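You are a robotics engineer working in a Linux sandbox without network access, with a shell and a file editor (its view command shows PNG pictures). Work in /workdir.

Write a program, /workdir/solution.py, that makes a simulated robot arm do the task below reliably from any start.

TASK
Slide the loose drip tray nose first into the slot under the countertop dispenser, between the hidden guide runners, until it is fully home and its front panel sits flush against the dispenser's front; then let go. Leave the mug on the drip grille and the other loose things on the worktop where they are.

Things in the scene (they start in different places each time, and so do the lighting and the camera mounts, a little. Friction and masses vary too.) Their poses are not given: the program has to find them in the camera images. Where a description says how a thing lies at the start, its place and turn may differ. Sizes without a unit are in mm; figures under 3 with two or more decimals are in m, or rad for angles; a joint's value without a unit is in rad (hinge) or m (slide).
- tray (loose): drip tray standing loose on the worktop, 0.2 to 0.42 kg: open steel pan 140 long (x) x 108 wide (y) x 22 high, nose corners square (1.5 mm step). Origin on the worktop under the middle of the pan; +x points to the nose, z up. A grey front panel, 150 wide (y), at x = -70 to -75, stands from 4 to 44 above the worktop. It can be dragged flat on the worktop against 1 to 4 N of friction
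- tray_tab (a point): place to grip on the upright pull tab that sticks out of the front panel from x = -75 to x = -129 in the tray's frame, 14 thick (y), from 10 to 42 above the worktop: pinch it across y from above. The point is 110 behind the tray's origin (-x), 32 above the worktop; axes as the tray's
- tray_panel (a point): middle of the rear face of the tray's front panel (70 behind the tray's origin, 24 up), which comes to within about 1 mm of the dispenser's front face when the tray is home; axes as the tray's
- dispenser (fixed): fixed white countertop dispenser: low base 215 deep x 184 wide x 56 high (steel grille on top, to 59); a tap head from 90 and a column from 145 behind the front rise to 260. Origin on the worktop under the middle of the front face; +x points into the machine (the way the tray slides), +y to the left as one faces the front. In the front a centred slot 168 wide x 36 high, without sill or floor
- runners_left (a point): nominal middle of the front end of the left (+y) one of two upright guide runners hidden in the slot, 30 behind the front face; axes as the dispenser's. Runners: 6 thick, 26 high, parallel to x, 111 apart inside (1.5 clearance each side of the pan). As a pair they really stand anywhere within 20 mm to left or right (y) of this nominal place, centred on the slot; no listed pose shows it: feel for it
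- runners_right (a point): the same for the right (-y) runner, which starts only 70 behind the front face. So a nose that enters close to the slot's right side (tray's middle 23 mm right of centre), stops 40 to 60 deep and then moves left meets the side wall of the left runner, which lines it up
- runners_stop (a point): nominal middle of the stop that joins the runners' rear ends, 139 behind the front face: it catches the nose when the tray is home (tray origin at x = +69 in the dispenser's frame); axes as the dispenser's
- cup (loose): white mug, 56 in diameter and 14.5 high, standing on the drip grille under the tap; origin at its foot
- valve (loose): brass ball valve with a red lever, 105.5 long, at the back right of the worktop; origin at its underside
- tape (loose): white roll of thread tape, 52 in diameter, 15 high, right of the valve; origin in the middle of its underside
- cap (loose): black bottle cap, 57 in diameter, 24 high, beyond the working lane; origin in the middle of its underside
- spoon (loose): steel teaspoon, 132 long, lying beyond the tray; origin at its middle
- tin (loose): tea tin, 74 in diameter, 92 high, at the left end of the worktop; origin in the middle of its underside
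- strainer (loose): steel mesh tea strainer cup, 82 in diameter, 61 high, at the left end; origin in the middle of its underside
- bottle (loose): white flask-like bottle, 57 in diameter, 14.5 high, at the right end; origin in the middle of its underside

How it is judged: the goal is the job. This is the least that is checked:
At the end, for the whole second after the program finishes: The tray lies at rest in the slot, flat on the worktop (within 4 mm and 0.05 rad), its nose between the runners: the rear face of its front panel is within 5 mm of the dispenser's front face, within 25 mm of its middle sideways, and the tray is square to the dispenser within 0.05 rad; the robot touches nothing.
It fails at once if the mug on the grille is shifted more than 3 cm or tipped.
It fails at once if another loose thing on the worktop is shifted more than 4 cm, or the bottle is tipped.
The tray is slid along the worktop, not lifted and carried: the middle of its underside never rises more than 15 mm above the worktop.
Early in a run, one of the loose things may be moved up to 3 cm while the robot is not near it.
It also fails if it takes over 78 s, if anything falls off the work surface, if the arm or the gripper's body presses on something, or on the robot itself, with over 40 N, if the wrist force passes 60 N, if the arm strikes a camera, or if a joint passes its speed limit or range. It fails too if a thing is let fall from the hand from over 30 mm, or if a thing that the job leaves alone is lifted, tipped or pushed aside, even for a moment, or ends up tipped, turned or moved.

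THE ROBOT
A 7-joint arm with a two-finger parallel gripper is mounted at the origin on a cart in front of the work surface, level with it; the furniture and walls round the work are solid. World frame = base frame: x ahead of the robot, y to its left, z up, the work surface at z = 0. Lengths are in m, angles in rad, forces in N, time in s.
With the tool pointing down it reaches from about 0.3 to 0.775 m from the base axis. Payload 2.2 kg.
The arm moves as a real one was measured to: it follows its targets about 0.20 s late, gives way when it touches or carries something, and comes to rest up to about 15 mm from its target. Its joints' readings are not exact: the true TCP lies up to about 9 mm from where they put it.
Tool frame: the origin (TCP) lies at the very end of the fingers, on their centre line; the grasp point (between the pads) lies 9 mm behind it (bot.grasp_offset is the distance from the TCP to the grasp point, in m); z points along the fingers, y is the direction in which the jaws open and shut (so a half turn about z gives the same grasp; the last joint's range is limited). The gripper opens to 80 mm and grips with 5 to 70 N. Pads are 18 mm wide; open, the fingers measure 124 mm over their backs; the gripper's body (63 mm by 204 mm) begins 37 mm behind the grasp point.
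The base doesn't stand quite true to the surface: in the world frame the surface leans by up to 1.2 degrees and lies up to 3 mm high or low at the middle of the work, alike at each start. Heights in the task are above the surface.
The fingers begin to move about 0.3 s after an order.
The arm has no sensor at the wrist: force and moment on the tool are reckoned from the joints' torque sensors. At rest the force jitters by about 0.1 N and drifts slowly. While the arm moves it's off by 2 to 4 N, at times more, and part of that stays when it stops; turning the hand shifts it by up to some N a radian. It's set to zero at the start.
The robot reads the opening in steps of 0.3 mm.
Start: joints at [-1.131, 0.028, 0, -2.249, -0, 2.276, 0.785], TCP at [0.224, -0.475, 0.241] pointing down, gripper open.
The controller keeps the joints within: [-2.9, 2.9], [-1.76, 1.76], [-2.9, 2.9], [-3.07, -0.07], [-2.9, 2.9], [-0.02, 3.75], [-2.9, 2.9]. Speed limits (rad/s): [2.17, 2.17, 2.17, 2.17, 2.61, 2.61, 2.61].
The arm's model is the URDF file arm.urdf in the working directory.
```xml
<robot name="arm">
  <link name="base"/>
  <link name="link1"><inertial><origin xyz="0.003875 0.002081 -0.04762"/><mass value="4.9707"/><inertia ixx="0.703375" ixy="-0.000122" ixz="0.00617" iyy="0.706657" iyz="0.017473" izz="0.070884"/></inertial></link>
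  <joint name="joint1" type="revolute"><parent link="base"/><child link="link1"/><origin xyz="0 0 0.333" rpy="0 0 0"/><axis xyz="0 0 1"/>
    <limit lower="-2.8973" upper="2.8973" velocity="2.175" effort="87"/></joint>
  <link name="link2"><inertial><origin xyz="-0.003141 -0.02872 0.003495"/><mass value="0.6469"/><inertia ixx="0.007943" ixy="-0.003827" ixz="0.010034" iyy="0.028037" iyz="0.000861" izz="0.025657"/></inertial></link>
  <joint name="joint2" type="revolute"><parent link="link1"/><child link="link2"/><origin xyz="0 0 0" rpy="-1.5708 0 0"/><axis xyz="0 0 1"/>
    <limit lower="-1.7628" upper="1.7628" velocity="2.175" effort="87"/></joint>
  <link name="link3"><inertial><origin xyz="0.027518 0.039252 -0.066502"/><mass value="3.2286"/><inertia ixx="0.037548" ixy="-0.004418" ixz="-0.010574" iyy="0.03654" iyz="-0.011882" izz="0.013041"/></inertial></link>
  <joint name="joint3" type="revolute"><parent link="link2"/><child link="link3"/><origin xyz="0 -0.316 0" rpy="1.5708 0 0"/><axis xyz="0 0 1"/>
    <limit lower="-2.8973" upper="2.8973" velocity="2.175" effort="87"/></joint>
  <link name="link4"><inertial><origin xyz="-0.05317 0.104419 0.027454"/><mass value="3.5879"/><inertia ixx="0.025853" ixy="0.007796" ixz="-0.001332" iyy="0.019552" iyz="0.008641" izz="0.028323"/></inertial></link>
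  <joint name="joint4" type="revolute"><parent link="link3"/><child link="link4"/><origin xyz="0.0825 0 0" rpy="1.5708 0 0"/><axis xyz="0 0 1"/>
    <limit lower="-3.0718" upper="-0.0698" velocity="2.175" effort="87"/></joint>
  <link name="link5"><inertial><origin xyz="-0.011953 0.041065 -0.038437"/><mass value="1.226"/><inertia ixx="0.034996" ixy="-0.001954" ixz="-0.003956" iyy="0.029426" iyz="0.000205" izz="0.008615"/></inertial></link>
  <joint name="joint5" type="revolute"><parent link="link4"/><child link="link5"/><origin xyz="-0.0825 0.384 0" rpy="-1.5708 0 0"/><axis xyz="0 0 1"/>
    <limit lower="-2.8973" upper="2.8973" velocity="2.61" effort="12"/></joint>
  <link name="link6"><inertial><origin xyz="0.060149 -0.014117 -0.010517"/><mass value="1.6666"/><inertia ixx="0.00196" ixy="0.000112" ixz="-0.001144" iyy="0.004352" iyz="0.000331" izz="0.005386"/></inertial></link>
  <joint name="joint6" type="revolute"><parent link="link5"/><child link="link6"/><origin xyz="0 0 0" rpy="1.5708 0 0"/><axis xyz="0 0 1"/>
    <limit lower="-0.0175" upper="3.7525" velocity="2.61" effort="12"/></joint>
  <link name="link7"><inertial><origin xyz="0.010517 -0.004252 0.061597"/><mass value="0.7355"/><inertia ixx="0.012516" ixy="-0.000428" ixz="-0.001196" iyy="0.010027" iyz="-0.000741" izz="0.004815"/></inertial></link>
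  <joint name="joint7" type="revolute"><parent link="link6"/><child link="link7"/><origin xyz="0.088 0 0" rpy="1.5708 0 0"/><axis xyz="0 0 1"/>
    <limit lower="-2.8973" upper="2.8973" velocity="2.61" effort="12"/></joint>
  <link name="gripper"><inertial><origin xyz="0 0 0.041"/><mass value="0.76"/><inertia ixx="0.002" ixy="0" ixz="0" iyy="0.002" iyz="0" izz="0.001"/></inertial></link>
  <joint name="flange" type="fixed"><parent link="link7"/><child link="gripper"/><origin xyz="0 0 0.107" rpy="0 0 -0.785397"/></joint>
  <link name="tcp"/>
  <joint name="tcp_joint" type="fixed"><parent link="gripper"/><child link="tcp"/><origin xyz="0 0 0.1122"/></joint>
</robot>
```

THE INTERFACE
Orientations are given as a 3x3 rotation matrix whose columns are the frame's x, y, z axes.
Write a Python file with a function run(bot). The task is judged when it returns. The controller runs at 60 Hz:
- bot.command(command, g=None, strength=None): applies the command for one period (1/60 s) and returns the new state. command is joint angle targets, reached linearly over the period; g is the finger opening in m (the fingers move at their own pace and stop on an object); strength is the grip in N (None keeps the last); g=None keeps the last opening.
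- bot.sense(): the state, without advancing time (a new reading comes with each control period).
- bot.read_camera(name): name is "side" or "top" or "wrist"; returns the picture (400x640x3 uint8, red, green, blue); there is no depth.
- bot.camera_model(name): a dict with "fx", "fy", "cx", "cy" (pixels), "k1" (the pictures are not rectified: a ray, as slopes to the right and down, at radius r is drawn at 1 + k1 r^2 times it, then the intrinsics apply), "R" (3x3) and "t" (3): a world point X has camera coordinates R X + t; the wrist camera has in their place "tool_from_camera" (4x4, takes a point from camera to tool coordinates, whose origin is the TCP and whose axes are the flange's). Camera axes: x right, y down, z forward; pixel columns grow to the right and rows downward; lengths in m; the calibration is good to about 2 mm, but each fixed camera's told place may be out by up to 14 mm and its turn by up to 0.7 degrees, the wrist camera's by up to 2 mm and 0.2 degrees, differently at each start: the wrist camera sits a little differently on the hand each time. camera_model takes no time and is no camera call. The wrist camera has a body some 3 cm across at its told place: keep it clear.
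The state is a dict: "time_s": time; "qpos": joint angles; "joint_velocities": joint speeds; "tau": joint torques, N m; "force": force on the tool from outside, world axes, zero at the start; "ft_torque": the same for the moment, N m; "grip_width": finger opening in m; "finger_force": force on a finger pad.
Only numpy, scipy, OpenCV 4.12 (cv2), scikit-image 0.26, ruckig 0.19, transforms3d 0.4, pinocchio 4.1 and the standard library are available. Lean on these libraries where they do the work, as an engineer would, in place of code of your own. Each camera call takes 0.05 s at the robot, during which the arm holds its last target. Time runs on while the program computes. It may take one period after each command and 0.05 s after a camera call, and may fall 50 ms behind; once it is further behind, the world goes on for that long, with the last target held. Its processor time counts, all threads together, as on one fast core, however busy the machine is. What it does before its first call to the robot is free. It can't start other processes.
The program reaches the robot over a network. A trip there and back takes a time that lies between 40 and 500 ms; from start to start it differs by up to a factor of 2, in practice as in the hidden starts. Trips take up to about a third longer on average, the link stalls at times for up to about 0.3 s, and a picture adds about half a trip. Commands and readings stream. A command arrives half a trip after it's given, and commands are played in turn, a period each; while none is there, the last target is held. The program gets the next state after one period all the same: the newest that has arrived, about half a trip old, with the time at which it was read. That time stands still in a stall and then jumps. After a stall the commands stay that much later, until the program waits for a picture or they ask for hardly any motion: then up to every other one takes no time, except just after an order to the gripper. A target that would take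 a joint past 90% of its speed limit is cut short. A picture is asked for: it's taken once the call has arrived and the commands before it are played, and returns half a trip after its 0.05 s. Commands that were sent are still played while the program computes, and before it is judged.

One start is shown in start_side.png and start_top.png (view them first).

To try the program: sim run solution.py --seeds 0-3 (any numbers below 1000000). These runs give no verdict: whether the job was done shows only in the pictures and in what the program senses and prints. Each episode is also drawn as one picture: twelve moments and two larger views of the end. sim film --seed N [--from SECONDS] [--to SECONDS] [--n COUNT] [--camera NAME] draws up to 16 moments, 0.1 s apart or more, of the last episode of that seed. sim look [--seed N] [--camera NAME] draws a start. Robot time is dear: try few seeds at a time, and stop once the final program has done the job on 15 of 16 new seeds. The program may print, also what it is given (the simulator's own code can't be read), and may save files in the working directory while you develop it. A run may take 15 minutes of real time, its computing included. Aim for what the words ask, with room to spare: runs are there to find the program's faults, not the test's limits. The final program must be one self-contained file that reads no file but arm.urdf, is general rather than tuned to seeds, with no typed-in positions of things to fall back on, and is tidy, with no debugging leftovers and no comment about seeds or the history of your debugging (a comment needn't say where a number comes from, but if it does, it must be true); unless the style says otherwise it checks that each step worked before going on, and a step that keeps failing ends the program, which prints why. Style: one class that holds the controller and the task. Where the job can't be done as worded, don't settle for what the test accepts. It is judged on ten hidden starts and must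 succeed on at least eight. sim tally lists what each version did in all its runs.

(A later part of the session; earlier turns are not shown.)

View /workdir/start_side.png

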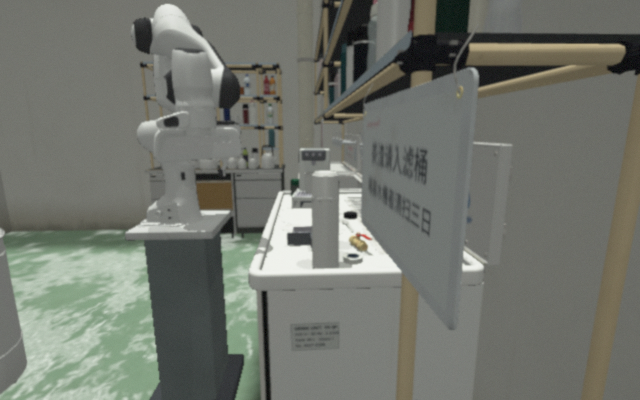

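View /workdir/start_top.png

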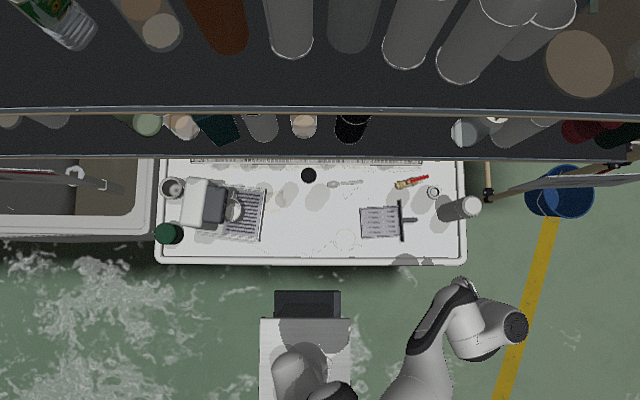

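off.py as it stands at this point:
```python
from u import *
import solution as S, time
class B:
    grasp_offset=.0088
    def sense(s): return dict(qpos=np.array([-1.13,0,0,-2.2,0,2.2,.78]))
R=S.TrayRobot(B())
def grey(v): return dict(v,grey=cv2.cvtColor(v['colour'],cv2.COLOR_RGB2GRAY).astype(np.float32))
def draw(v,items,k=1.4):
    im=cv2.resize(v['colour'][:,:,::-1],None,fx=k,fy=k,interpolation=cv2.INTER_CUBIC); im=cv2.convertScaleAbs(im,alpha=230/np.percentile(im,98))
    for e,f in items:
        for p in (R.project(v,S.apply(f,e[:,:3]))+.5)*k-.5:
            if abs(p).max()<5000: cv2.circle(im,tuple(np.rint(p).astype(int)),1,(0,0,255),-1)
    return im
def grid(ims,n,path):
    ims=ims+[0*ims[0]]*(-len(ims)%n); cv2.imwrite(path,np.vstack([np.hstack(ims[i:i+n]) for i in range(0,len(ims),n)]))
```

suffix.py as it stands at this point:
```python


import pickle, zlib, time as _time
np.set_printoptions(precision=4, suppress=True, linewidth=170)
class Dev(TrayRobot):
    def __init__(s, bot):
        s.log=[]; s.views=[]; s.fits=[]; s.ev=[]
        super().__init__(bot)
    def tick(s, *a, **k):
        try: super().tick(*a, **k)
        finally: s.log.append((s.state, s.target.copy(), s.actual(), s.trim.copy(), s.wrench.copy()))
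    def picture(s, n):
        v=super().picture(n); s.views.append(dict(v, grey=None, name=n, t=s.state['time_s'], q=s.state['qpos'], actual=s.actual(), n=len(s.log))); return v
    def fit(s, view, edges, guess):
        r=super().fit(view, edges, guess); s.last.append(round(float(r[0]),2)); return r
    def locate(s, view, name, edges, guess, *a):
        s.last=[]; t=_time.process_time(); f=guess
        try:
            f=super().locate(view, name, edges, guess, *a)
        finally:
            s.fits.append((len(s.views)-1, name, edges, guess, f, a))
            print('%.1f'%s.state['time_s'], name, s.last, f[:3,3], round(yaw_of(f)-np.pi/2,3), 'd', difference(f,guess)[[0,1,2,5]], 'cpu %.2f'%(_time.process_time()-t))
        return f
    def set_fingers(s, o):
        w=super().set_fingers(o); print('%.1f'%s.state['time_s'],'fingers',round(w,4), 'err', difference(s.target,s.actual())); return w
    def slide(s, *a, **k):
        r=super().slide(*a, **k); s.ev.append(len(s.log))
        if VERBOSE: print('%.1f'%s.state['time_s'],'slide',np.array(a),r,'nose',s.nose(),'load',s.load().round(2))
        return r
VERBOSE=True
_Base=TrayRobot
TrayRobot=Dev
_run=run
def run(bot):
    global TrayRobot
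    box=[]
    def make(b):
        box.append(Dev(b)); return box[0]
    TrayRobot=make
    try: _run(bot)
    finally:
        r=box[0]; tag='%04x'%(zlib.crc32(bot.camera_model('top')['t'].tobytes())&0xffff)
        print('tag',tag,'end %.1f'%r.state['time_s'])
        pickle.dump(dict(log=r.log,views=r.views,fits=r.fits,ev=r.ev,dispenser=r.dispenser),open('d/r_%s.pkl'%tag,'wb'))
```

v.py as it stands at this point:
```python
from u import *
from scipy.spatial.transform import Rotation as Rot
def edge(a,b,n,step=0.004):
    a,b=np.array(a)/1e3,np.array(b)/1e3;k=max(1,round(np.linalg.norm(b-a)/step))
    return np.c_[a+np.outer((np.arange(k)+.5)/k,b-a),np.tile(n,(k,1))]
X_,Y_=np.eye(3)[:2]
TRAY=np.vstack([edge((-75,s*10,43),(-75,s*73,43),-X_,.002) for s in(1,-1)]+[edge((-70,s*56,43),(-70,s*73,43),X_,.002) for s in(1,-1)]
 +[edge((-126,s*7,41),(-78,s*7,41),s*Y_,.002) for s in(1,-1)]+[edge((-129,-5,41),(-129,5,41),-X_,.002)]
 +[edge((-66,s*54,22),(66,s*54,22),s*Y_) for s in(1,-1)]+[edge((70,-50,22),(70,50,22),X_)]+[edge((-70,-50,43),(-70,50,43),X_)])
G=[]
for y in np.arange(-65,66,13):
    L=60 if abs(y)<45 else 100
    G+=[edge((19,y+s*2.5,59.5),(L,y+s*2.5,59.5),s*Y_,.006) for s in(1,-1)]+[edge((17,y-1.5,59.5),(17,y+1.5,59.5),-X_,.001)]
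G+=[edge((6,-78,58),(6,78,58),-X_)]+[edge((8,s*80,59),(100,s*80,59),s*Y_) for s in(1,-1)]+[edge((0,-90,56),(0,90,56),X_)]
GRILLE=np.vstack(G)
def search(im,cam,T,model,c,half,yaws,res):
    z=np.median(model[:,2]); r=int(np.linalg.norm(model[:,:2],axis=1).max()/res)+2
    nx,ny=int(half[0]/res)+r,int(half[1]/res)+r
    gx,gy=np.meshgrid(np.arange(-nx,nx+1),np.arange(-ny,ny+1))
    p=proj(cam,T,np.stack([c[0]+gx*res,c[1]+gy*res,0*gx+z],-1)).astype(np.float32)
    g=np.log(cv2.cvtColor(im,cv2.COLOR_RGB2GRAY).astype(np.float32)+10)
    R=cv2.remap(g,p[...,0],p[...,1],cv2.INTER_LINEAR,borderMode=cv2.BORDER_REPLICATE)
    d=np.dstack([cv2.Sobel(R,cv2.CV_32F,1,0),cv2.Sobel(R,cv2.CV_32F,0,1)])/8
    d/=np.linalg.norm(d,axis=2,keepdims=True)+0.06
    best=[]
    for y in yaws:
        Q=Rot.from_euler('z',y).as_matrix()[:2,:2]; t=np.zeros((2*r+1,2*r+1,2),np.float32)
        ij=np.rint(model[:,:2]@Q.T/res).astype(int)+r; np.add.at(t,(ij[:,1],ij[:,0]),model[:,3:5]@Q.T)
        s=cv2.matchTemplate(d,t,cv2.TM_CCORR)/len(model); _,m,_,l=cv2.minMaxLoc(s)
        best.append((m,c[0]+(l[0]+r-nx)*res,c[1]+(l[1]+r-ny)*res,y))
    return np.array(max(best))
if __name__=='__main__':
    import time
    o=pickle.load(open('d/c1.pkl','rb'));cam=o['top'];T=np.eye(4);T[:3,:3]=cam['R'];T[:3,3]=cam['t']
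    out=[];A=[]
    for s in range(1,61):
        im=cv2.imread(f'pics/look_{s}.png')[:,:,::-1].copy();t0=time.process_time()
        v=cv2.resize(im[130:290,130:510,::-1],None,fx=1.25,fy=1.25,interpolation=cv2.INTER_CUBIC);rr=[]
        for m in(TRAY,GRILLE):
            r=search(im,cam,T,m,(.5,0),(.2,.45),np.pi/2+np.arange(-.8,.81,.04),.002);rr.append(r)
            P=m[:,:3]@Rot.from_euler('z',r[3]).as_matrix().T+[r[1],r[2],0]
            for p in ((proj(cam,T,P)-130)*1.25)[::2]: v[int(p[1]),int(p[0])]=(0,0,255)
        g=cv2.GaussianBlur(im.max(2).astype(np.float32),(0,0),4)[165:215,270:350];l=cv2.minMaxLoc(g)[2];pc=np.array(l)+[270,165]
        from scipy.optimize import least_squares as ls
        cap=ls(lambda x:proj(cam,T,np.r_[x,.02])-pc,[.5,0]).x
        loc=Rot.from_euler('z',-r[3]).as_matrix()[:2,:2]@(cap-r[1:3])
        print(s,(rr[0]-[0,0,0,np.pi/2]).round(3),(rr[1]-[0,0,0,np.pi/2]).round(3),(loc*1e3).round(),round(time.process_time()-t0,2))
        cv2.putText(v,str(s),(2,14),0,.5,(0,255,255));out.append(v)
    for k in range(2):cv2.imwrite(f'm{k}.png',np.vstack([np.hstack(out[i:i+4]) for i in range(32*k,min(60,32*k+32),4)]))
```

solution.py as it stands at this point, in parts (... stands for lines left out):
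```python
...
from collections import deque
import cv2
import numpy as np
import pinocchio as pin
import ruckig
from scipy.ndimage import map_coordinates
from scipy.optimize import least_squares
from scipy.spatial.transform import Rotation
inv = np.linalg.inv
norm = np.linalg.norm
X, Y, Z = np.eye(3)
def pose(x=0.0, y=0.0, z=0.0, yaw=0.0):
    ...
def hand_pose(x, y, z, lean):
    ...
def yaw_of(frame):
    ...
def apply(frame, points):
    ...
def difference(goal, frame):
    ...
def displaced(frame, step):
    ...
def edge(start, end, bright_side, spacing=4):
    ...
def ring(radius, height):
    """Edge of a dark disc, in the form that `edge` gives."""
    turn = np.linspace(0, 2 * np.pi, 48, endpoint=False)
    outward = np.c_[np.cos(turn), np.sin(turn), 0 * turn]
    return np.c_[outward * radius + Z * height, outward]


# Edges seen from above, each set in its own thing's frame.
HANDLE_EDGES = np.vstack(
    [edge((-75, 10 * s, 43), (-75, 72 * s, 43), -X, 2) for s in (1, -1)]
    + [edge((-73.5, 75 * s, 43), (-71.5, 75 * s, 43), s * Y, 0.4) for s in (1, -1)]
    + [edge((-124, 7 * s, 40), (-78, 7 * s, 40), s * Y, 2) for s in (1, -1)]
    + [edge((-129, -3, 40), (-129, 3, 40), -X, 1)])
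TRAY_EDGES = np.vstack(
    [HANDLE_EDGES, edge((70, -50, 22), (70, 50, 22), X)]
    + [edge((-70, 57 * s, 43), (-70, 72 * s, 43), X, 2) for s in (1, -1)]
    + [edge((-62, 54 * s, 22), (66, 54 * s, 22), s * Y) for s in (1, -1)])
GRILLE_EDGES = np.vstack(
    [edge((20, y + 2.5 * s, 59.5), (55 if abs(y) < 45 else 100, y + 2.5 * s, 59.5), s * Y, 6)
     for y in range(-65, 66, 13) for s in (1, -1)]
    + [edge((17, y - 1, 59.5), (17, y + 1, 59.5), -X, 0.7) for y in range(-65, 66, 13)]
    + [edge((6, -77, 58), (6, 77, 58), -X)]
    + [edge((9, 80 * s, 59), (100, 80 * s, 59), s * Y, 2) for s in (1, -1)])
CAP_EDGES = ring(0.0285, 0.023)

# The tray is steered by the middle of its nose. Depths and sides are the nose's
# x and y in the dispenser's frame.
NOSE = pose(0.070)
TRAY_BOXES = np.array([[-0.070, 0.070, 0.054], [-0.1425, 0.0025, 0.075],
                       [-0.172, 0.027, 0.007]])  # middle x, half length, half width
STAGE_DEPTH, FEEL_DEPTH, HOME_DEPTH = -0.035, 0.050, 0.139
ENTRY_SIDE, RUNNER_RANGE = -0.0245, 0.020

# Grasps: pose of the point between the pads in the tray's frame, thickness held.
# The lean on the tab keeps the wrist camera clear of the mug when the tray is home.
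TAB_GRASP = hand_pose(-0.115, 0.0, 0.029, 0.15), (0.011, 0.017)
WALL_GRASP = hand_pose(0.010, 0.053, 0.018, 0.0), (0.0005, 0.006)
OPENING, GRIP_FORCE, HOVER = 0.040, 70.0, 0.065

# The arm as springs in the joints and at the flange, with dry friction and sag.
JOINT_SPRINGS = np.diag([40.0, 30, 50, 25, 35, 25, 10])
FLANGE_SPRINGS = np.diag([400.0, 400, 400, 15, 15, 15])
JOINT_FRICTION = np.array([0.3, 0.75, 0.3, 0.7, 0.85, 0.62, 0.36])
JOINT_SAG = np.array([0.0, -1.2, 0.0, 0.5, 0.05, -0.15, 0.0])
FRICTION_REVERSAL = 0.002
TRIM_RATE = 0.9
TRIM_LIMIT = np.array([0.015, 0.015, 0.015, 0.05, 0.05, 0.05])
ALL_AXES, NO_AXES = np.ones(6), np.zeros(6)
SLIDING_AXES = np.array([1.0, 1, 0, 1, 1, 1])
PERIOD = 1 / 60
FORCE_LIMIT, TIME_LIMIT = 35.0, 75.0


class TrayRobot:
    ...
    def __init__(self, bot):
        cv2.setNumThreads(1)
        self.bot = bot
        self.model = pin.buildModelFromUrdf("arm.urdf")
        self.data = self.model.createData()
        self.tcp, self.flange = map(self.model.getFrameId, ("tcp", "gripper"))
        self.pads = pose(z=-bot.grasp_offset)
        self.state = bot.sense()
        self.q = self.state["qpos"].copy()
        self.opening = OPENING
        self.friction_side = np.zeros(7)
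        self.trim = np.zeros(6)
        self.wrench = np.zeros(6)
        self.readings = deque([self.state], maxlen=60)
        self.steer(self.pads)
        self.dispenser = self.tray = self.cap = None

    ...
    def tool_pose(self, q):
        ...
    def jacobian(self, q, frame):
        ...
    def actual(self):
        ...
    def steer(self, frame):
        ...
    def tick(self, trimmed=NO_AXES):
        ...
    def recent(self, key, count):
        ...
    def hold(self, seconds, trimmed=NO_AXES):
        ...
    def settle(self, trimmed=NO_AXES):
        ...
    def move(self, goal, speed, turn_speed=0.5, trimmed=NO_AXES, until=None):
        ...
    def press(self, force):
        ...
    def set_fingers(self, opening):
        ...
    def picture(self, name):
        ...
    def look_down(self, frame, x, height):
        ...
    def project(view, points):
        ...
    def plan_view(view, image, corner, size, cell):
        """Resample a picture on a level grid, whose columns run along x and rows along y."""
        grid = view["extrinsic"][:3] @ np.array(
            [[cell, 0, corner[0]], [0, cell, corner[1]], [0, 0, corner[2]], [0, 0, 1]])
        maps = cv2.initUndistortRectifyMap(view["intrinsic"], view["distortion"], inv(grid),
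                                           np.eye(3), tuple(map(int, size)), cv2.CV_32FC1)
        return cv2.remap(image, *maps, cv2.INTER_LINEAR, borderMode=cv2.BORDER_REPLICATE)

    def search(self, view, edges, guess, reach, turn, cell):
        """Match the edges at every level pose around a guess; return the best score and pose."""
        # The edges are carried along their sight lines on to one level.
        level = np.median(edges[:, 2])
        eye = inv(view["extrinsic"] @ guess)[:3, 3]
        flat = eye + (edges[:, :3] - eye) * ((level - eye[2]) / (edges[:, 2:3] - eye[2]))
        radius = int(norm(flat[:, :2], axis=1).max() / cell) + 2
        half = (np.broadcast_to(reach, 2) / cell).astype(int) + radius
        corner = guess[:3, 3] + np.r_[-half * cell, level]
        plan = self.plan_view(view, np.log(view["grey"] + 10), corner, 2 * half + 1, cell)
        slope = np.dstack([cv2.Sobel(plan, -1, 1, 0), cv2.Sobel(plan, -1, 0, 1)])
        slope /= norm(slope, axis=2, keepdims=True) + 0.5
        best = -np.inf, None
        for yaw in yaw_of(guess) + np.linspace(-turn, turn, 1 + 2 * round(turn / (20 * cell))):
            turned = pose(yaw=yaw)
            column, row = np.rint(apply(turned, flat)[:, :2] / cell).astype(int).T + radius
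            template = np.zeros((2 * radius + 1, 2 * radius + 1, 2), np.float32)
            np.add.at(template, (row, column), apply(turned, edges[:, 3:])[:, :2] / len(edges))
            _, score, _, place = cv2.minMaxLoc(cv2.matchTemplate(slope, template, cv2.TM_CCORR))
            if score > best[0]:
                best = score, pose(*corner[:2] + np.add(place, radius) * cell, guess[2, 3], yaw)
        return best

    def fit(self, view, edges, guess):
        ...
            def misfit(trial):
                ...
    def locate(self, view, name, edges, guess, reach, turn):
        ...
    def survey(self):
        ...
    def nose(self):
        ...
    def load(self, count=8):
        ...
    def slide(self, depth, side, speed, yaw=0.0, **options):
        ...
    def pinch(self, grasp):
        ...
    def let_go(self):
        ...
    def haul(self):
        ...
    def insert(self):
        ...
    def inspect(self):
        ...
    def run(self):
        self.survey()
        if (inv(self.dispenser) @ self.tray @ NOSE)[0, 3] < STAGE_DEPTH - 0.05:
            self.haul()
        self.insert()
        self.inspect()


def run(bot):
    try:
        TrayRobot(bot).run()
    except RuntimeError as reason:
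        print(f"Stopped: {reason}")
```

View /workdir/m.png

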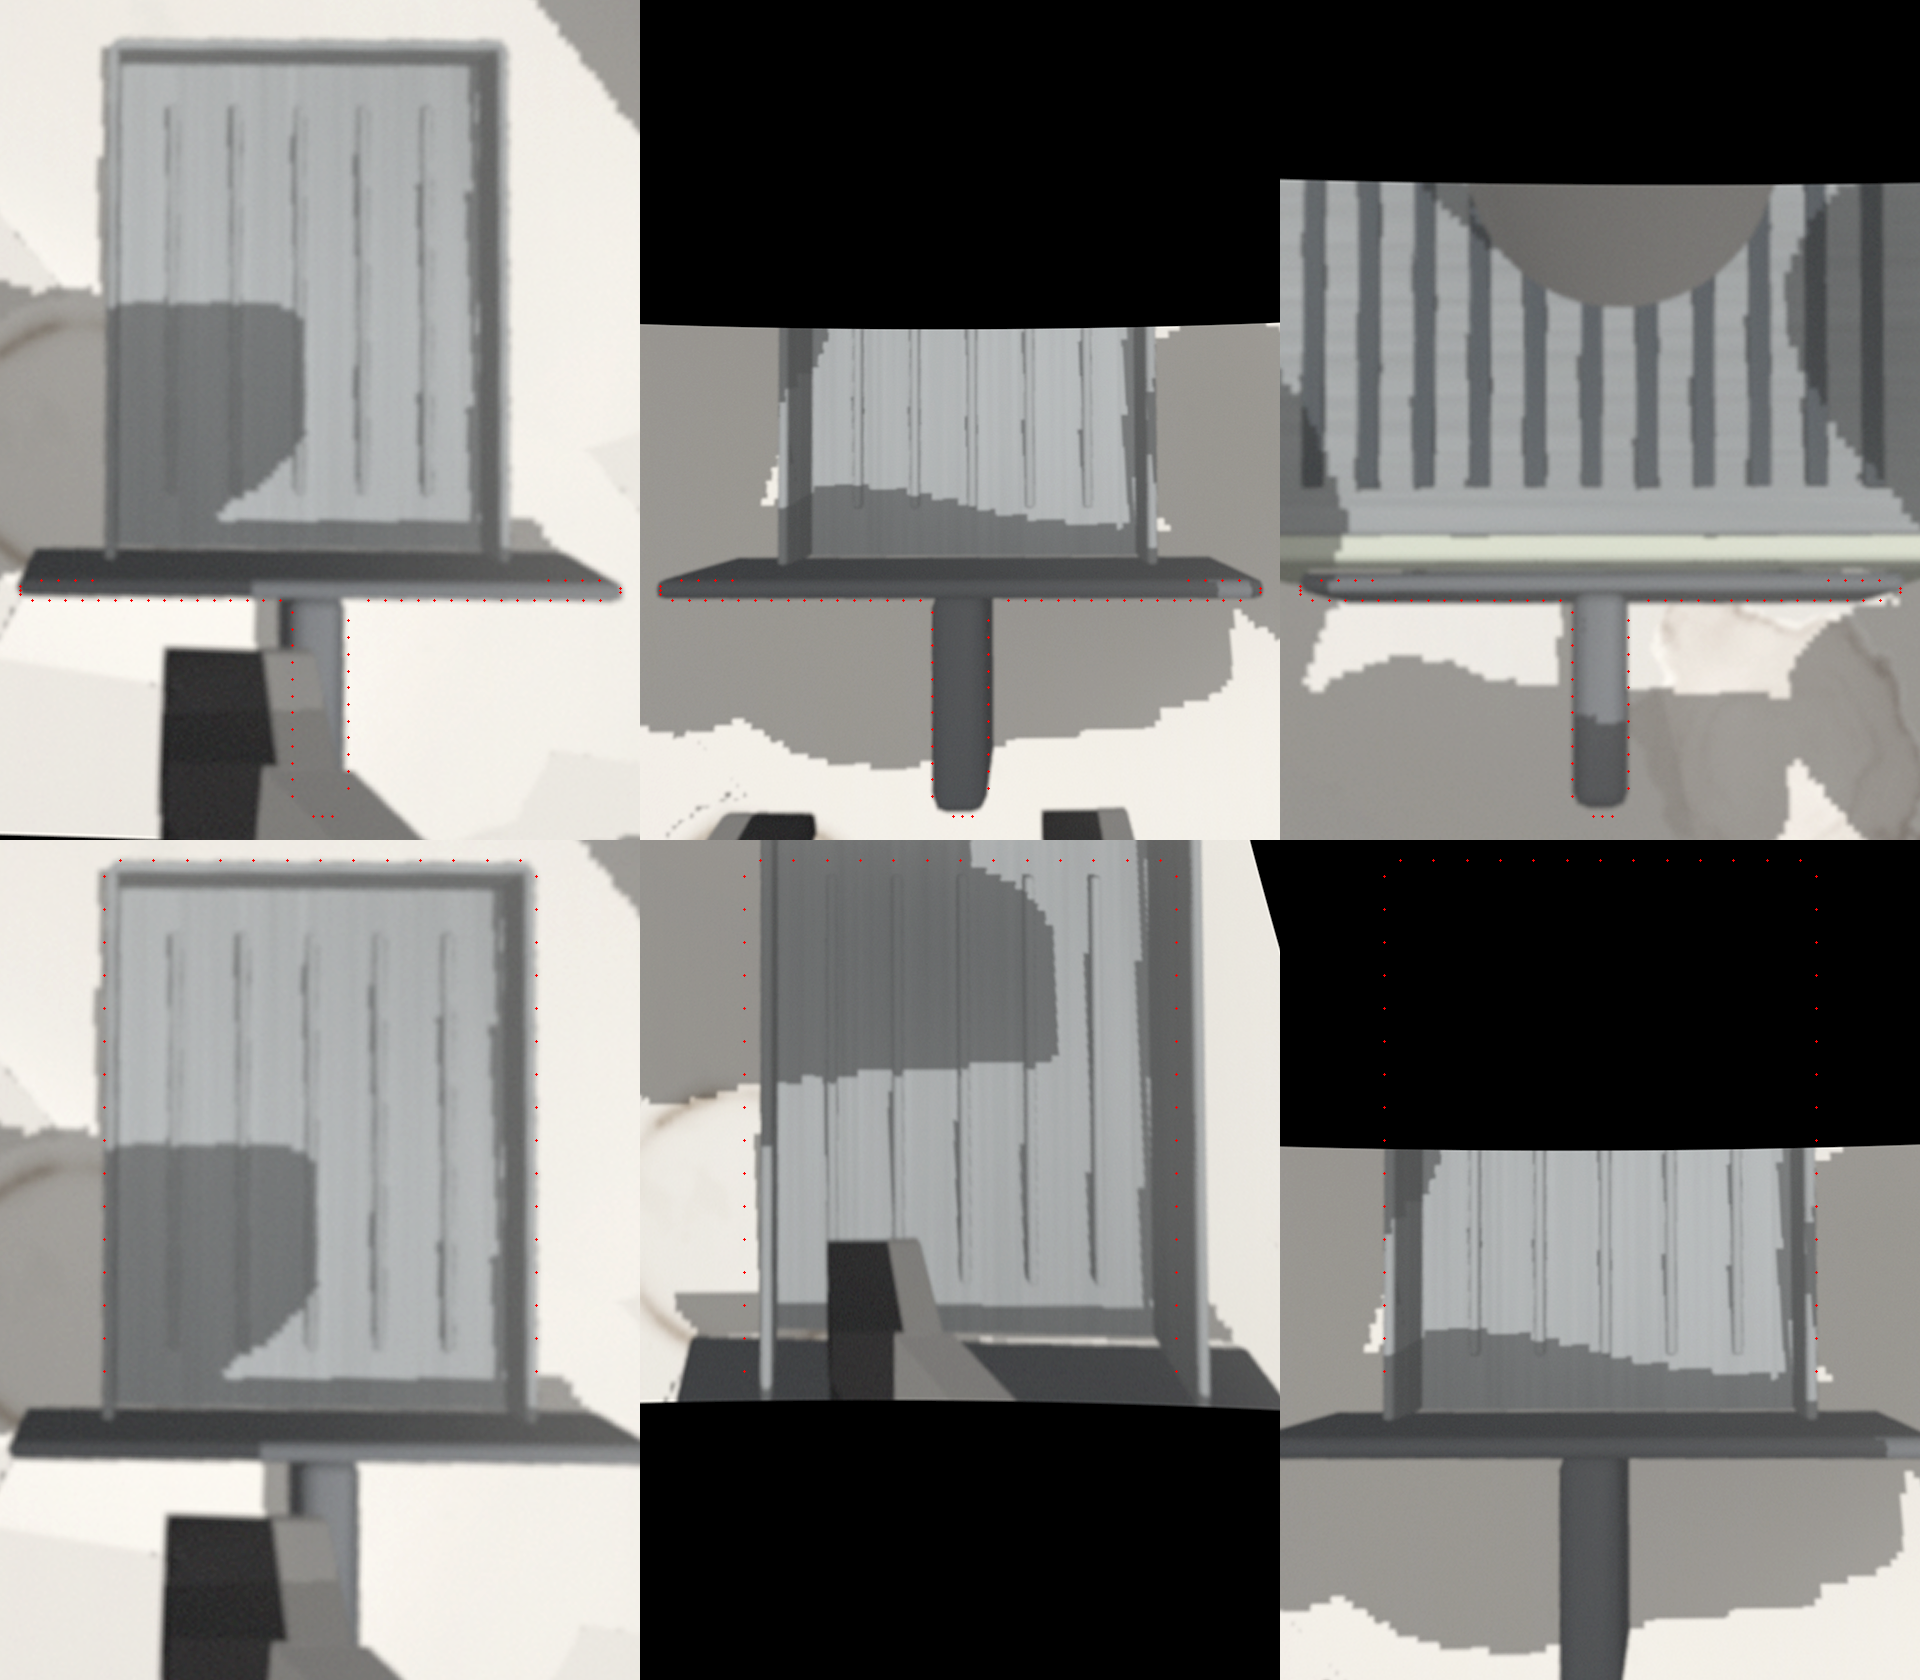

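```bash
cd /workdir && python3 - <<'E'
s=open('solution.py').read()
a=s.index('    # Task\n'); b=s.index('def run(bot):')
s=s[:a]+'''    # Keeping clear of the other things

    def note_obstacles(self, view, reach):
        """Look for the cap around where it was last seen."""
        score, cap = self.search(view, CAP_EDGES, self.cap, reach, 0.0, 0.001, softness=20)
        if score > CAP_SCORE:
            self.cap = cap

    def outline(self, stops):
        """Tray poses along a route of (depth, side, yaw) stops."""
        places = np.vstack([np.linspace(a, b, 15) for a, b in zip(stops, stops[1:])])
        return [self.dispenser @ pose(depth, side, 0, yaw) for depth, side, yaw in places]

    def clearance(self, stops):
        """Least gap between the tray and the other things along a route."""
        points = np.array([apply(inv(nose), self.cap[None, :3, 3]) for nose in self.outline(stops)])
        outside = np.abs(points[:, :, None, :2] - TRAY_BOXES[:, :2]) - TRAY_BOXES[:, 2:]
        return norm(np.maximum(outside, 0), axis=-1).min() - CAP_RADIUS

    def require_room(self, stops):
        if self.clearance(stops) < -GAP_DOUBT:
            raise RuntimeError("the tray cannot pass without pushing another thing aside")

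    def plan_entry(self):
        """Sides for the approach and for the entry, as far right as the other things allow."""
        choices = [(approach, entry) for entry in np.arange(ENTRY_SIDE, 0.012, 0.003)
                   for approach in np.arange(max(entry, APPROACH_SIDE), 0.02, 0.006)]
        return max(choices, key=lambda c: min(self.clearance(self.entry_stops(*c)), ENTRY_ROOM))

    @staticmethod
    def entry_stops(approach, entry):
        return [(STAGE_DEPTH, approach, 0), (0.0, approach, 0), (0.018, entry, 0),
                (FEEL_DEPTH, entry, 0)]

    def plan_haul(self, start, goal):
        """Route with one bend, which keeps to the robot's side as far as its ends do."""
        def nearest(stops):
            return min(apply(nose, TRAY_CORNERS)[:, 0].min() for nose in self.outline(stops))

        bends = [start + share * (goal - start) + shift * Y
                 for shift in np.linspace(0.04, -0.04, 9) for share in (0.25, 0.75)]
        limit = nearest([start, goal]) - 0.002
        routes = [[start, bend, goal] for bend in bends if nearest([start, bend, goal]) > limit]
        return max(routes, key=lambda stops: min(self.clearance(stops), HAUL_ROOM))

    # Handling the tray

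    def in_slot_frame(self, nose):
        """Depth, side and yaw of a pose of the tray's nose."""
        frame = inv(self.dispenser) @ nose
        return np.array([frame[0, 3], frame[1, 3], yaw_of(frame)])

    def nose(self):
        return self.in_slot_frame(self.actual())

    def resistance(self):
        """Force against pushing in and moment against moving left, since the grasp."""
        force = self.unloaded[0] - self.recent("force", 8)
        moment = self.unloaded[1] - self.recent("ft_torque", 8)
        return force @ self.dispenser[:3, 0], moment[2]

    def slide(self, stop, speed, **options):
        """Slide the held tray to a (depth, side, yaw) stop, following the worktop's slope."""
        depth, side, yaw = stop
        start = (inv(self.dispenser) @ self.tray @ NOSE)[:3, 3]
        height = start[2] * np.clip(depth / min(start[0], -0.1), 0, 1)
        return self.move(self.dispenser @ pose(depth, side, height, yaw), speed, 0.35, **options)

    def pinch(self, grip, thickness, look):
        """Take hold of the tray, after a close look if asked, and steer it by its nose."""
        self.opening = OPENING
        for _ in range(2):
            self.move(self.tray @ pose(z=HOVER) @ grip, 0.25, 1.0, ALL_AXES)
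            if look:
                self.settle()
                self.tray = self.locate(self.picture("wrist"), "tray", self.tray_edges, self.tray,
                                        0.02, 0.06)
                self.move(self.tray @ pose(z=0.035) @ grip, 0.1, trimmed=ALL_AXES)
            self.move(self.tray @ grip, 0.06, trimmed=ALL_AXES)
            self.settle(ALL_AXES)
            self.unloaded = self.recent("force", 10), self.recent("ft_torque", 10)
            if abs(self.set_fingers(0.0) - thickness) < 0.0018:
                # The pads centre and square the tray; along and about them it stays as it was.
                held = inv(self.tray) @ self.actual()
                pitch = pin.log3(held[:3, :3] @ grip[:3, :3].T) * Y
                held = displaced(grip, np.r_[(held - grip)[:3, 3] * (X + Z), pitch])
                self.steer(self.pads @ inv(held) @ NOSE)
                self.press(-DOWN_FORCE * Z)
                return
            self.set_fingers(OPENING)
            self.move(pose(z=HOVER) @ self.target, 0.15)
            self.find_tray()
        raise RuntimeError("the fingers keep missing the tray")

    def let_go(self):
        """Take the load off the arm, open the fingers and lift the hand clear."""
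        if self.state["grip_width"] < 0.0005:
            raise RuntimeError("the tray slipped out of the fingers")
        tray = self.actual() @ inv(NOSE)
        self.tray = pose(*tray[:3, 3], yaw_of(tray))
        self.move(self.actual(), 0.08)
        self.press(np.zeros(3))
        if self.set_fingers(OPENING) < OPENING - 0.005:
            raise RuntimeError("the fingers do not open")
        self.steer(self.pads)
        self.move(self.target @ pose(z=-HOVER), 0.15)

    # Task

    def survey(self):
        """Find the dispenser, the tray and the things beside the tray's way."""
        top = self.picture("top")
        rough = {}
        for name, edges in ("dispenser", GRILLE_EDGES), ("tray", TRAY_EDGES):
            score, rough[name] = self.search(top, edges, WORK_AREA, WORK_REACH, 0.8, 0.002)
            if score < 0.3:
                raise RuntimeError(f"the top camera cannot make out the {name}")
        cap = self.search(top, CAP_EDGES, WORK_AREA, (0.16, 0.3), 0.0, 0.002, softness=20)[1]

        self.opening = 0.0
        view = self.look_down(rough["dispenser"], -0.05, 0.34)
        self.dispenser = self.locate(view, "dispenser", GRILLE_EDGES, rough["dispenser"], 0.045, 0.08)
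        correction = pose(*(self.dispenser - rough["dispenser"])[:3, 3])
        self.tray, self.cap = correction @ rough["tray"], correction @ cap
        self.note_obstacles(view, 0.04)
        self.find_tray()

    def find_tray(self):
        view = self.look_down(self.tray, -0.04, 0.34)
        self.tray = self.locate(view, "tray", self.tray_edges, self.tray, 0.05, 0.25)

    def haul(self, goal):
        """Drag the tray up to the slot by its side wall."""
        stops = self.plan_haul(self.in_slot_frame(self.tray @ NOSE), goal)
        self.require_room(stops)
        self.pinch(WALL_GRASP, WALL_THICKNESS, look=False)
        for stop in stops[1:]:
            self.slide(stop, 0.1, trimmed=SLIDING_AXES)
        self.settle(SLIDING_AXES)
        if norm((self.nose() - goal)[:2]) > 0.015:
            raise RuntimeError("something holds the tray back on its way to the slot")
        self.let_go()

    def enter(self, approach, entry):
        """Bring the nose into the slot, past the front end of the left runner."""
        def bumped():
            return self.resistance()[0] > BUMP_FORCE

        stops = self.entry_stops(approach, entry)
        stops[0] = (min(self.nose()[0], -0.012), approach, 0)
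        for _ in range(3):
            self.require_room([self.nose(), *stops])
            # Once inside, the nose may rest on the slot's wall, so errors are left untrimmed.
            any(self.slide(stop, 0.03, until=bumped,
                           trimmed=SLIDING_AXES if stop[0] <= 0 else NO_AXES) for stop in stops)
            self.settle()
            depth, side, _ = self.nose()
            if depth > FEEL_DEPTH - 0.011 and not bumped():
                return
            if depth < 0.015:
                approach, entry = approach + 0.008, entry + 0.005
                stops = [(depth - 0.012, side, 0), (depth - 0.012, approach, 0),
                         *self.entry_stops(approach, entry)[2:]]
            else:
                entry = side - 0.008
                stops = [(depth - 0.012, side, 0), (depth - 0.012, entry, 0), (FEEL_DEPTH, entry, 0)]
        raise RuntimeError("the nose keeps catching at the mouth of the slot")

    def feel_for_runner(self, moment):
        """Move left until the nose meets the left runner, and return its side there."""
        if not self.slide((FEEL_DEPTH, 0.065, 0), 0.012, until=lambda: self.resistance()[1] > moment):
            raise RuntimeError("the nose does not meet the left runner")
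        side = self.nose()[1]
        self.slide((FEEL_DEPTH, side, 0), 0.06)
        return side

    def push(self, side, side_force):
        """Push in until the tray stops; return whether it stopped at full depth."""
        self.require_room([self.nose(), (HOME_DEPTH, side, 0)])
        self.press(side_force * self.dispenser[:3, 1] - DOWN_FORCE * Z)
        self.slide((HOME_DEPTH + 0.045, side, 0), 0.03,
                   until=lambda: self.resistance()[0] > SEAT_FORCE)
        self.settle()
        return self.nose()[0] > HOME_DEPTH - 0.012

    def seat(self):
        """Line the tray up on the left runner and push it home."""
        for attempt in range(3):
            side = self.feel_for_runner(CONTACT_MOMENT + 0.25 * attempt)
            if self.push(side, SIDE_FORCE + attempt):
                return
            self.press(-DOWN_FORCE * Z)
            self.slide((FEEL_DEPTH, self.nose()[1], 0), 0.06)
        raise RuntimeError("the tray keeps jamming in the slot")

    def is_home(self):
        """Check with the wrist camera that the panel sits flush and square."""
        self.tray_edges = HANDLE_EDGES
        view = self.look_down(self.dispenser, -0.005, 0.28)
        self.dispenser = self.locate(view, "dispenser", GRILLE_EDGES, self.dispenser, 0.012, 0.04)
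        self.tray = self.locate(view, "tray", HANDLE_EDGES, self.tray, 0.02, 0.06)
        depth, side, yaw = self.in_slot_frame(self.tray @ NOSE)
        gap = HOME_DEPTH + 0.001 - depth
        print(f"Panel gap {gap * 1000:.1f} mm, side {side * 1000:.1f} mm, yaw {yaw:.3f} rad")
        return gap < 0.0035 and abs(yaw) < 0.04

    def run(self):
        self.survey()
        approach, entry = self.plan_entry()
        if self.in_slot_frame(self.tray @ NOSE)[0] < STAGE_DEPTH - 0.025:
            self.haul(np.array([STAGE_DEPTH, approach, 0]))
        self.pinch(TAB_GRASP, TAB_THICKNESS, look=True)
        self.enter(approach, entry)
        self.seat()
        self.let_go()
        if self.is_home():
            return
        self.pinch(TAB_GRASP, TAB_THICKNESS, look=True)
        self.push(self.nose()[1], 0.0)
        self.let_go()
        if not self.is_home():
            raise RuntimeError("the panel will not sit flush")


'''+s[b:]
a=s.index('CAP_EDGES ='); b=s.index('# The arm as springs')
s=s[:a]+'''CAP_RADIUS, CAP_SCORE = 0.0285, 0.04
CAP_EDGES = ring(CAP_RADIUS, 0.023)

# The part of the worktop that the top camera searches.
WORK_AREA, WORK_REACH = pose(0.52, yaw=np.pi / 2), (0.2, 0.45)

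# The tray is steered by the middle of its nose, whose x and y in the dispenser's
# frame are called depth and side. Boxes: middle and half size of pan, panel and tab.
NOSE = pose(0.070)
TRAY_BOXES = np.array([[-0.070, 0, 0.070, 0.054], [-0.1425, 0, 0.0025, 0.075],
                       [-0.172, 0, 0.027, 0.007]])
TRAY_CORNERS = np.array([[x, y * s, 0] for x, y in ((0, 0.054), (-0.145, 0.075)) for s in (1, -1)])
STAGE_DEPTH, FEEL_DEPTH, HOME_DEPTH = -0.035, 0.052, 0.139
APPROACH_SIDE, ENTRY_SIDE = -0.018, -0.027
ENTRY_ROOM, HAUL_ROOM, GAP_DOUBT = 0.007, 0.020, 0.004
DOWN_FORCE, SIDE_FORCE, BUMP_FORCE, SEAT_FORCE, CONTACT_MOMENT = 2.0, 3.0, 11.0, 14.0, 1.15

# Grasps are poses of the point between the pads, in the tray's frame. The lean on
# the tab keeps the wrist camera clear of the mug when the tray is home.
TAB_GRASP, TAB_THICKNESS = hand_pose(-0.115, 0.0, 0.029, 0.15), 0.014
WALL_GRASP, WALL_THICKNESS = hand_pose(0.010, 0.053, 0.017, 0.0), 0.0026
OPENING, GRIP_FORCE, HOVER = 0.040, 70.0, 0.065

'''+s[b:]
s=s.replace("def search(self, view, edges, guess, reach, turn, cell):","def search(self, view, edges, guess, reach, turn, cell, softness=0.5):").replace("keepdims=True) + 0.5","keepdims=True) + softness")
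s=s.replace("self.dispenser = self.tray = self.cap = None","self.dispenser = self.tray = self.cap = self.unloaded = None\n        self.tray_edges = TRAY_EDGES")
s=s.replace("edge((-129, -3, 40), (-129, 3, 40)","edge((-128.5, -3, 40), (-128.5, 3, 40)")
s=s.replace("    + [edge((-70, 57 * s, 43), (-70, 72 * s, 43), X, 2) for s in (1, -1)]\n","")
s=s.replace("np.array([0.015, 0.015, 0.015, 0.05, 0.05, 0.05])","np.array([0.01, 0.01, 0.01, 0.04, 0.04, 0.04])")
open('solution.py','w').write(s)
s=open('suffix.py').read()
s=s.replace("'slide',np.array(a),r,'nose',s.nose(),'load',s.load().round(2))","'slide',np.array(a[0]),r,'nose',s.nose(),'load',np.round(s.resistance(),2))")
s=s.replace("VERBOSE=True","""    def plan_entry(s):
        r=super().plan_entry(); print('entry',np.array(r),'cap',s.in_slot_frame(s.cap)[:2],'clear %.3f'%s.clearance(s.entry_stops(*r)),'start',s.in_slot_frame(s.tray@NOSE)); return r
    def let_go(s):
        print('at release',s.nose(),np.round(s.resistance(),1)); super().let_go()
VERBOSE=True""")
open('suffix.py','w').write(s)
E
cat > toptest.py <<'E'
from off import *
o=pickle.load(open('d/r_4803.pkl','rb'));v0=o['views'][0]
for s in range(1,61):
    v=grey(dict(v0,colour=cv2.imread(f'pics/look_{s}.png')[:,:,::-1].copy()))
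    a,T=R.search(v,S.TRAY_EDGES,S.WORK_AREA,S.WORK_REACH,.8,.002);b,R.dispenser=R.search(v,S.GRILLE_EDGES,S.WORK_AREA,S.WORK_REACH,.8,.002)
    c,R.cap=R.search(v,S.CAP_EDGES,S.WORK_AREA,(.16,.3),0,.002,softness=20);t=time.process_time();e=R.plan_entry()
    st=R.in_slot_frame(T@S.NOSE);h=R.plan_haul(st,np.array([-.035,e[0],0]))
    print(s,'%.2f %.2f %.3f'%(a,b,c),T[:2,3],R.dispenser[:2,3],'cap',R.in_slot_frame(R.cap)[:2],'entry',np.array(e),'%.3f %.3f'%(R.clearance(R.entry_stops(*e)),R.clearance(h)),st,'%.2f'%(time.process_time()-t))
v=grey(o['views'][2]);print(R.search(v,S.CAP_EDGES,S.pose(.62,0),.05,0,.001,20),R.search(v,S.CAP_EDGES,S.pose(.55,0.02),.025,0,.001,20)[0],R.search(grey(o['views'][1]),S.CAP_EDGES,S.pose(.62,0),.05,0,.001,20))
E
python3 toptest.py
```

```text
1 0.77 0.57 0.196 [ 0.456 -0.066] [0.514 0.18 ] cap [-0.174 -0.132] entry [-0.018 -0.027] 0.010 0.011 [-0.176  0.058  0.   ] 0.05
2 0.55 0.55 0.172 [ 0.486 -0.104] [0.502 0.148] cap [-0.1118 -0.1406] entry [-0.018 -0.027] 0.010 0.039 [-0.1841 -0.0171  0.4   ] 0.05
3 0.75 0.52 0.208 [ 0.49 -0.16] [0.482 0.088] cap [-0.0894 -0.1437] entry [-0.018 -0.027] 0.013 0.043 [-0.186  -0.0004  0.56  ] 0.06
4 0.67 0.52 0.201 [ 0.43  -0.226] [0.454 0.122] cap [-0.1245 -0.1561] entry [-0.018 -0.027] 0.026 0.042 [-0.2742 -0.051   0.12  ] 0.05
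5 0.67 0.50 0.174 [ 0.462 -0.198] [0.476 0.148] cap [-0.14   -0.1447] entry [-0.018 -0.027] 0.016 0.034 [-0.2764 -0.0304  0.36  ] 0.05
6 0.69 0.47 0.131 [ 0.47  -0.198] [0.508 0.186] cap [-0.151  -0.1317] entry [-0.018 -0.027] 0.009 0.017 [-0.3129 -0.0432  0.16  ] 0.05
7 0.75 0.56 0.218 [ 0.458 -0.11 ] [0.508 0.08 ] cap [-0.0629 -0.0923] entry [0.009 0.009] 0.008 0.019 [-0.1317  0.0385  0.4   ] 0.05
8 0.69 0.54 0.201 [ 0.444 -0.182] [0.472 0.192] cap [-0.214  -0.1335] entry [-0.018 -0.027] 0.024 0.023 [-0.305 -0.002 -0.   ] 0.05
9 0.72 0.50 0.192 [ 0.468 -0.226] [0.47  0.134] cap [-0.13   -0.1748] entry [-0.018 -0.027] 0.044 0.065 [-0.2879 -0.0467 -0.08  ] 0.05
10 0.70 0.50 0.155 [ 0.492 -0.074] [0.484 0.114] cap [-0.0872 -0.1655] entry [-0.018 -0.027] 0.035 0.064 [-0.1281 -0.0063  0.72  ] 0.05
11 0.68 0.52 0.193 [ 0.42  -0.148] [0.472 0.064] cap [-0.069  -0.1073] entry [-0. -0.] 0.009 0.025 [-0.1603  0.0309  0.6   ] 0.05
12 0.74 0.50 0.183 [ 0.48  -0.218] [0.478 0.074] cap [-0.0624 -0.1449] entry [-0.018 -0.027] 0.021 0.041 [-0.2128 -0.0633  0.28  ] 0.05
13 0.63 0.54 0.159 [ 0.51 -0.21] [0.52  0.114] cap [-0.0569 -0.1217] entry [-0.018 -0.027] 0.008 0.021 [-0.2562 -0.0248  0.44  ] 0.05
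14 0.73 0.60 0.213 [ 0.448 -0.126] [0.45  0.182] cap [-0.1876 -0.1636] entry [-0.018 -0.027] 0.043 0.043 [-0.2379 -0.0075  0.04  ] 0.05
15 0.60 0.50 0.138 [ 0.444 -0.036] [0.478 0.094] cap [-0.0522 -0.144 ] entry [-0.018 -0.027] 0.027 0.044 [-0.075   0.0339  0.56  ] 0.05
16 0.65 0.54 0.186 [ 0.48 -0.3 ] [0.496 0.154] cap [-0.1526 -0.1534] entry [-0.018 -0.027] 0.029 0.036 [-0.386  -0.0422  0.48  ] 0.05
17 0.67 0.54 0.144 [ 0.484 -0.146] [ 0.514 -0.02 ] cap [-0.0634 -0.1095] entry [-0.006 -0.006] 0.009 0.021 [-0.0592  0.0095 -0.    ] 0.05
18 0.73 0.56 0.196 [ 0.512 -0.126] [0.482 0.088] cap [-0.0629 -0.143 ] entry [-0.018 -0.027] 0.020 0.029 [-0.1283 -0.0768  0.16  ] 0.05
19 0.74 0.51 0.152 [ 0.458 -0.29 ] [0.478 0.166] cap [-0.1055 -0.1494] entry [-0.018 -0.027] 0.019 0.035 [-0.3779 -0.0834  0.08  ] 0.05
20 0.51 0.55 0.177 [ 0.466 -0.282] [0.446 0.102] cap [-0.0664 -0.191 ] entry [-0.018 -0.027] 0.063 0.087 [-0.3064 -0.0725  0.12  ] 0.05
21 0.69 0.50 0.137 [ 0.438 -0.172] [0.452 0.056] cap [-0.0184 -0.1531] entry [-0.018 -0.027] 0.044 0.054 [-0.1575 -0.0249  0.36  ] 0.05
22 0.66 0.44 0.192 [ 0.424 -0.218] [0.458 0.076] cap [-0.082  -0.1549] entry [-0.018 -0.027] 0.025 0.054 [-0.2326  0.0284  0.44  ] 0.05
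23 0.57 0.52 0.181 [ 0.5   -0.124] [0.478 0.044] cap [-0.0253 -0.1509] entry [-0.018 -0.027] 0.041 0.039 [-0.0868 -0.0537  0.2   ] 0.05
24 0.60 0.53 0.188 [ 0.504 -0.182] [0.484 0.166] cap [-0.1873 -0.17  ] entry [-0.018 -0.027] 0.049 0.045 [-0.2731 -0.0558  0.28  ] 0.05
25 0.58 0.45 0.126 [ 0.48 -0.09] [0.476 0.03 ] cap [ 0.0371 -0.1433] entry [-0.018 -0.027] 0.034 0.073 [-0.0501 -0.0078  0.36  ] 0.05
26 0.70 0.52 0.159 [ 0.49  -0.204] [0.482 0.168] cap [-0.1926 -0.1401] entry [-0.018 -0.027] 0.020 0.013 [-0.2993 -0.0636 -0.16  ] 0.05
27 0.70 0.51 0.194 [ 0.482 -0.016] [0.484 0.128] cap [-0.0895 -0.1557] entry [-0.018 -0.027] 0.025 0.050 [-0.0724 -0.0156  0.24  ] 0.05
28 0.66 0.55 0.192 [ 0.5   -0.162] [0.476 0.112] cap [-0.0841 -0.1636] entry [-0.018 -0.027] 0.033 0.060 [-0.1903 -0.0768  0.32  ] 0.05
29 0.77 0.53 0.206 [ 0.478 -0.218] [0.452 0.104] cap [-0.0812 -0.1393] entry [-0.018 -0.027] 0.009 0.032 [-0.2386 -0.0852  0.24  ] 0.05
30 0.65 0.54 0.132 [ 0.502 -0.184] [0.492 0.04 ] cap [-0.0241 -0.1396] entry [-0.018 -0.027] 0.030 0.040 [-0.1504 -0.0344  0.16  ] 0.05
31 0.70 0.52 0.214 [ 0.484 -0.296] [ 0.476 -0.038] cap [ 0.0804 -0.1347] entry [-0.018 -0.027] 0.032 0.103 [-0.1822 -0.0702 -0.16  ] 0.05
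32 0.69 0.52 0.194 [ 0.504 -0.052] [0.444 0.172] cap [-0.1199 -0.2039] entry [-0.018 -0.027] 0.073 0.028 [-0.1381 -0.0949  0.12  ] 0.05
33 0.67 0.53 0.189 [ 0.428 -0.208] [0.438 0.038] cap [-0.059  -0.1544] entry [-0.018 -0.027] 0.031 0.054 [-0.178  -0.0189  0.44  ] 0.05
34 0.66 0.51 0.122 [ 0.476 -0.142] [0.458 0.048] cap [ 0.003  -0.1588] entry [-0.018 -0.027] 0.049 0.066 [-0.1179 -0.0267  0.2   ] 0.05
35 0.66 0.49 0.138 [ 0.474 -0.31 ] [0.486 0.198] cap [-0.1846 -0.1252] entry [-0.012 -0.027] 0.010 0.010 [-0.4393 -0.0453 -0.24  ] 0.05
36 0.68 0.50 0.153 [ 0.492 -0.134] [0.462 0.088] cap [-0.0998 -0.1599] entry [-0.018 -0.027] 0.029 0.032 [-0.1444 -0.0678 -0.04  ] 0.05
37 0.74 0.50 0.189 [ 0.45  -0.268] [0.458 0.188] cap [-0.183 -0.153] entry [-0.018 -0.027] 0.032 0.032 [-0.3837 -0.0466  0.    ] 0.05
38 0.67 0.50 0.149 [ 0.444 -0.104] [ 0.466 -0.012] cap [ 0.0076 -0.13  ] entry [-0.018 -0.027] 0.021 0.043 [-0.0242  0.0164  0.08  ] 0.05
39 0.69 0.52 0.193 [ 0.504 -0.242] [0.488 0.062] cap [-0.0451 -0.1601] entry [-0.018 -0.027] 0.044 0.055 [-0.2248 -0.0789 -0.04  ] 0.05
40 0.70 0.52 0.151 [ 0.46  -0.236] [0.454 0.016] cap [-0.0193 -0.1707] entry [-0.018 -0.027] 0.061 0.071 [-0.1709 -0.0629  0.32  ] 0.05
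41 0.71 0.53 0.093 [ 0.444 -0.122] [0.47  0.168] cap [-0.1571 -0.143 ] entry [-0.018 -0.027] 0.022 0.025 [-0.222   0.0139  0.16  ] 0.05
42 0.67 0.44 0.147 [ 0.466 -0.104] [0.43  0.138] cap [-0.1702 -0.1754] entry [-0.018 -0.027] 0.054 0.031 [-0.1652 -0.0575  0.24  ] 0.05
43 0.67 0.56 0.194 [ 0.508 -0.316] [0.488 0.088] cap [-0.1303 -0.1268] entry [-0.015 -0.015] 0.008 0.012 [-0.3338 -0.0716 -0.28  ] 0.05
44 0.66 0.55 0.186 [ 0.466 -0.246] [0.486 0.128] cap [-0.139  -0.1277] entry [-0.012 -0.018] 0.008 0.026 [-0.305  -0.0034 -0.12  ] 0.05
45 0.65 0.49 0.191 [ 0.452 -0.268] [0.432 0.124] cap [-0.0895 -0.1597] entry [-0.018 -0.027] 0.029 0.048 [-0.3227 -0.0733 -0.32  ] 0.05
46 0.67 0.58 0.203 [ 0.46  -0.172] [0.496 0.048] cap [-0.0709 -0.1133] entry [-0.006 -0.006] 0.008 0.025 [-0.1572  0.0341  0.36  ] 0.06
47 0.65 0.56 0.210 [ 0.486 -0.09 ] [0.48  0.028] cap [ 0.0381 -0.1389] entry [-0.018 -0.027] 0.029 0.071 [-0.057   0.0079  0.64  ] 0.05
48 0.73 0.49 0.173 [ 0.462 -0.198] [0.434 0.156] cap [-0.1426 -0.1479] entry [-0.018 -0.027] 0.020 0.034 [-0.2809 -0.0618 -0.08  ] 0.05
49 0.68 0.55 0.152 [ 0.464 -0.202] [0.484 0.156] cap [-0.1583 -0.1613] entry [-0.018 -0.027] 0.039 0.042 [-0.288  -0.0234  0.2   ] 0.05
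50 0.63 0.49 0.181 [ 0.418 -0.224] [0.464 0.146] cap [-0.1391 -0.1416] entry [-0.018 -0.027] 0.013 0.032 [-0.3045  0.0329  0.24  ] 0.05
51 0.69 0.52 0.201 [ 0.468 -0.238] [0.502 0.022] cap [-0.0543 -0.0977] entry [-0.006 -0.006] 0.009 0.009 [-0.1951 -0.0041  0.36  ] 0.05
52 0.62 0.56 0.182 [ 0.438 -0.264] [0.478 0.096] cap [-0.0588 -0.1501] entry [-0.018 -0.027] 0.028 0.050 [-0.2873 -0.0555  0.08  ] 0.05
53 0.70 0.54 0.200 [ 0.446 -0.164] [0.478 0.116] cap [-0.1379 -0.1314] entry [-0.018 -0.021] 0.008 0.025 [-0.2137  0.0262  0.24  ] 0.05
54 0.67 0.49 0.111 [ 0.476 -0.278] [0.448 0.176] cap [-0.1773 -0.1503] entry [-0.018 -0.027] 0.029 0.029 [-0.3779 -0.0738  0.12  ] 0.05
55 0.60 0.52 0.215 [ 0.482 -0.286] [0.506 0.186] cap [-0.1824 -0.137 ] entry [-0.018 -0.027] 0.016 0.013 [-0.404  -0.0404  0.44  ] 0.05
56 0.63 0.51 0.185 [ 0.488 -0.238] [0.472 0.106] cap [-0.0863 -0.1494] entry [-0.018 -0.027] 0.019 0.049 [-0.2736 -0.0268  0.24  ] 0.05
57 0.72 0.53 0.197 [ 0.484 -0.238] [0.462 0.15 ] cap [-0.1362 -0.1754] entry [-0.018 -0.027] 0.045 0.059 [-0.3037 -0.097   0.24  ] 0.05
58 0.65 0.54 0.136 [ 0.502 -0.258] [0.494 0.122] cap [-0.0589 -0.1297] entry [-0.018 -0.027] 0.012 0.023 [-0.2977 -0.0897  0.12  ] 0.05
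59 0.68 0.50 0.172 [ 0.452 -0.134] [0.454 0.07 ] cap [-0.0511 -0.1602] entry [-0.018 -0.027] 0.040 0.060 [-0.1331 -0.0166  0.2   ] 0.05
60 0.56 0.50 0.144 [ 0.452 -0.068] [0.5  0.09] cap [-0.0966 -0.138 ] entry [-0.018 -0.027] 0.007 0.037 [-0.0907  0.0528  0.16  ] 0.05
(0.08587352931499481, array([[ 1.   ,  0.   ,  0.   ,  0.658],
       [ 0.   ,  1.   ,  0.   , -0.022],
       [ 0.   ,  0.   ,  1.   ,  0.   ],
       [ 0.   ,  0.   ,  0.   ,  1.   ]])) 0.02460394613444805 (0.06957358866930008, array([[ 1.   ,  0.   ,  0.   ,  0.663],
       [ 0.   ,  1.   ,  0.   , -0.012],
       [ 0.   ,  0.   ,  1.   ,  0.   ],
       [ 0.   ,  0.   ,  0.   ,  1.   ]]))
```

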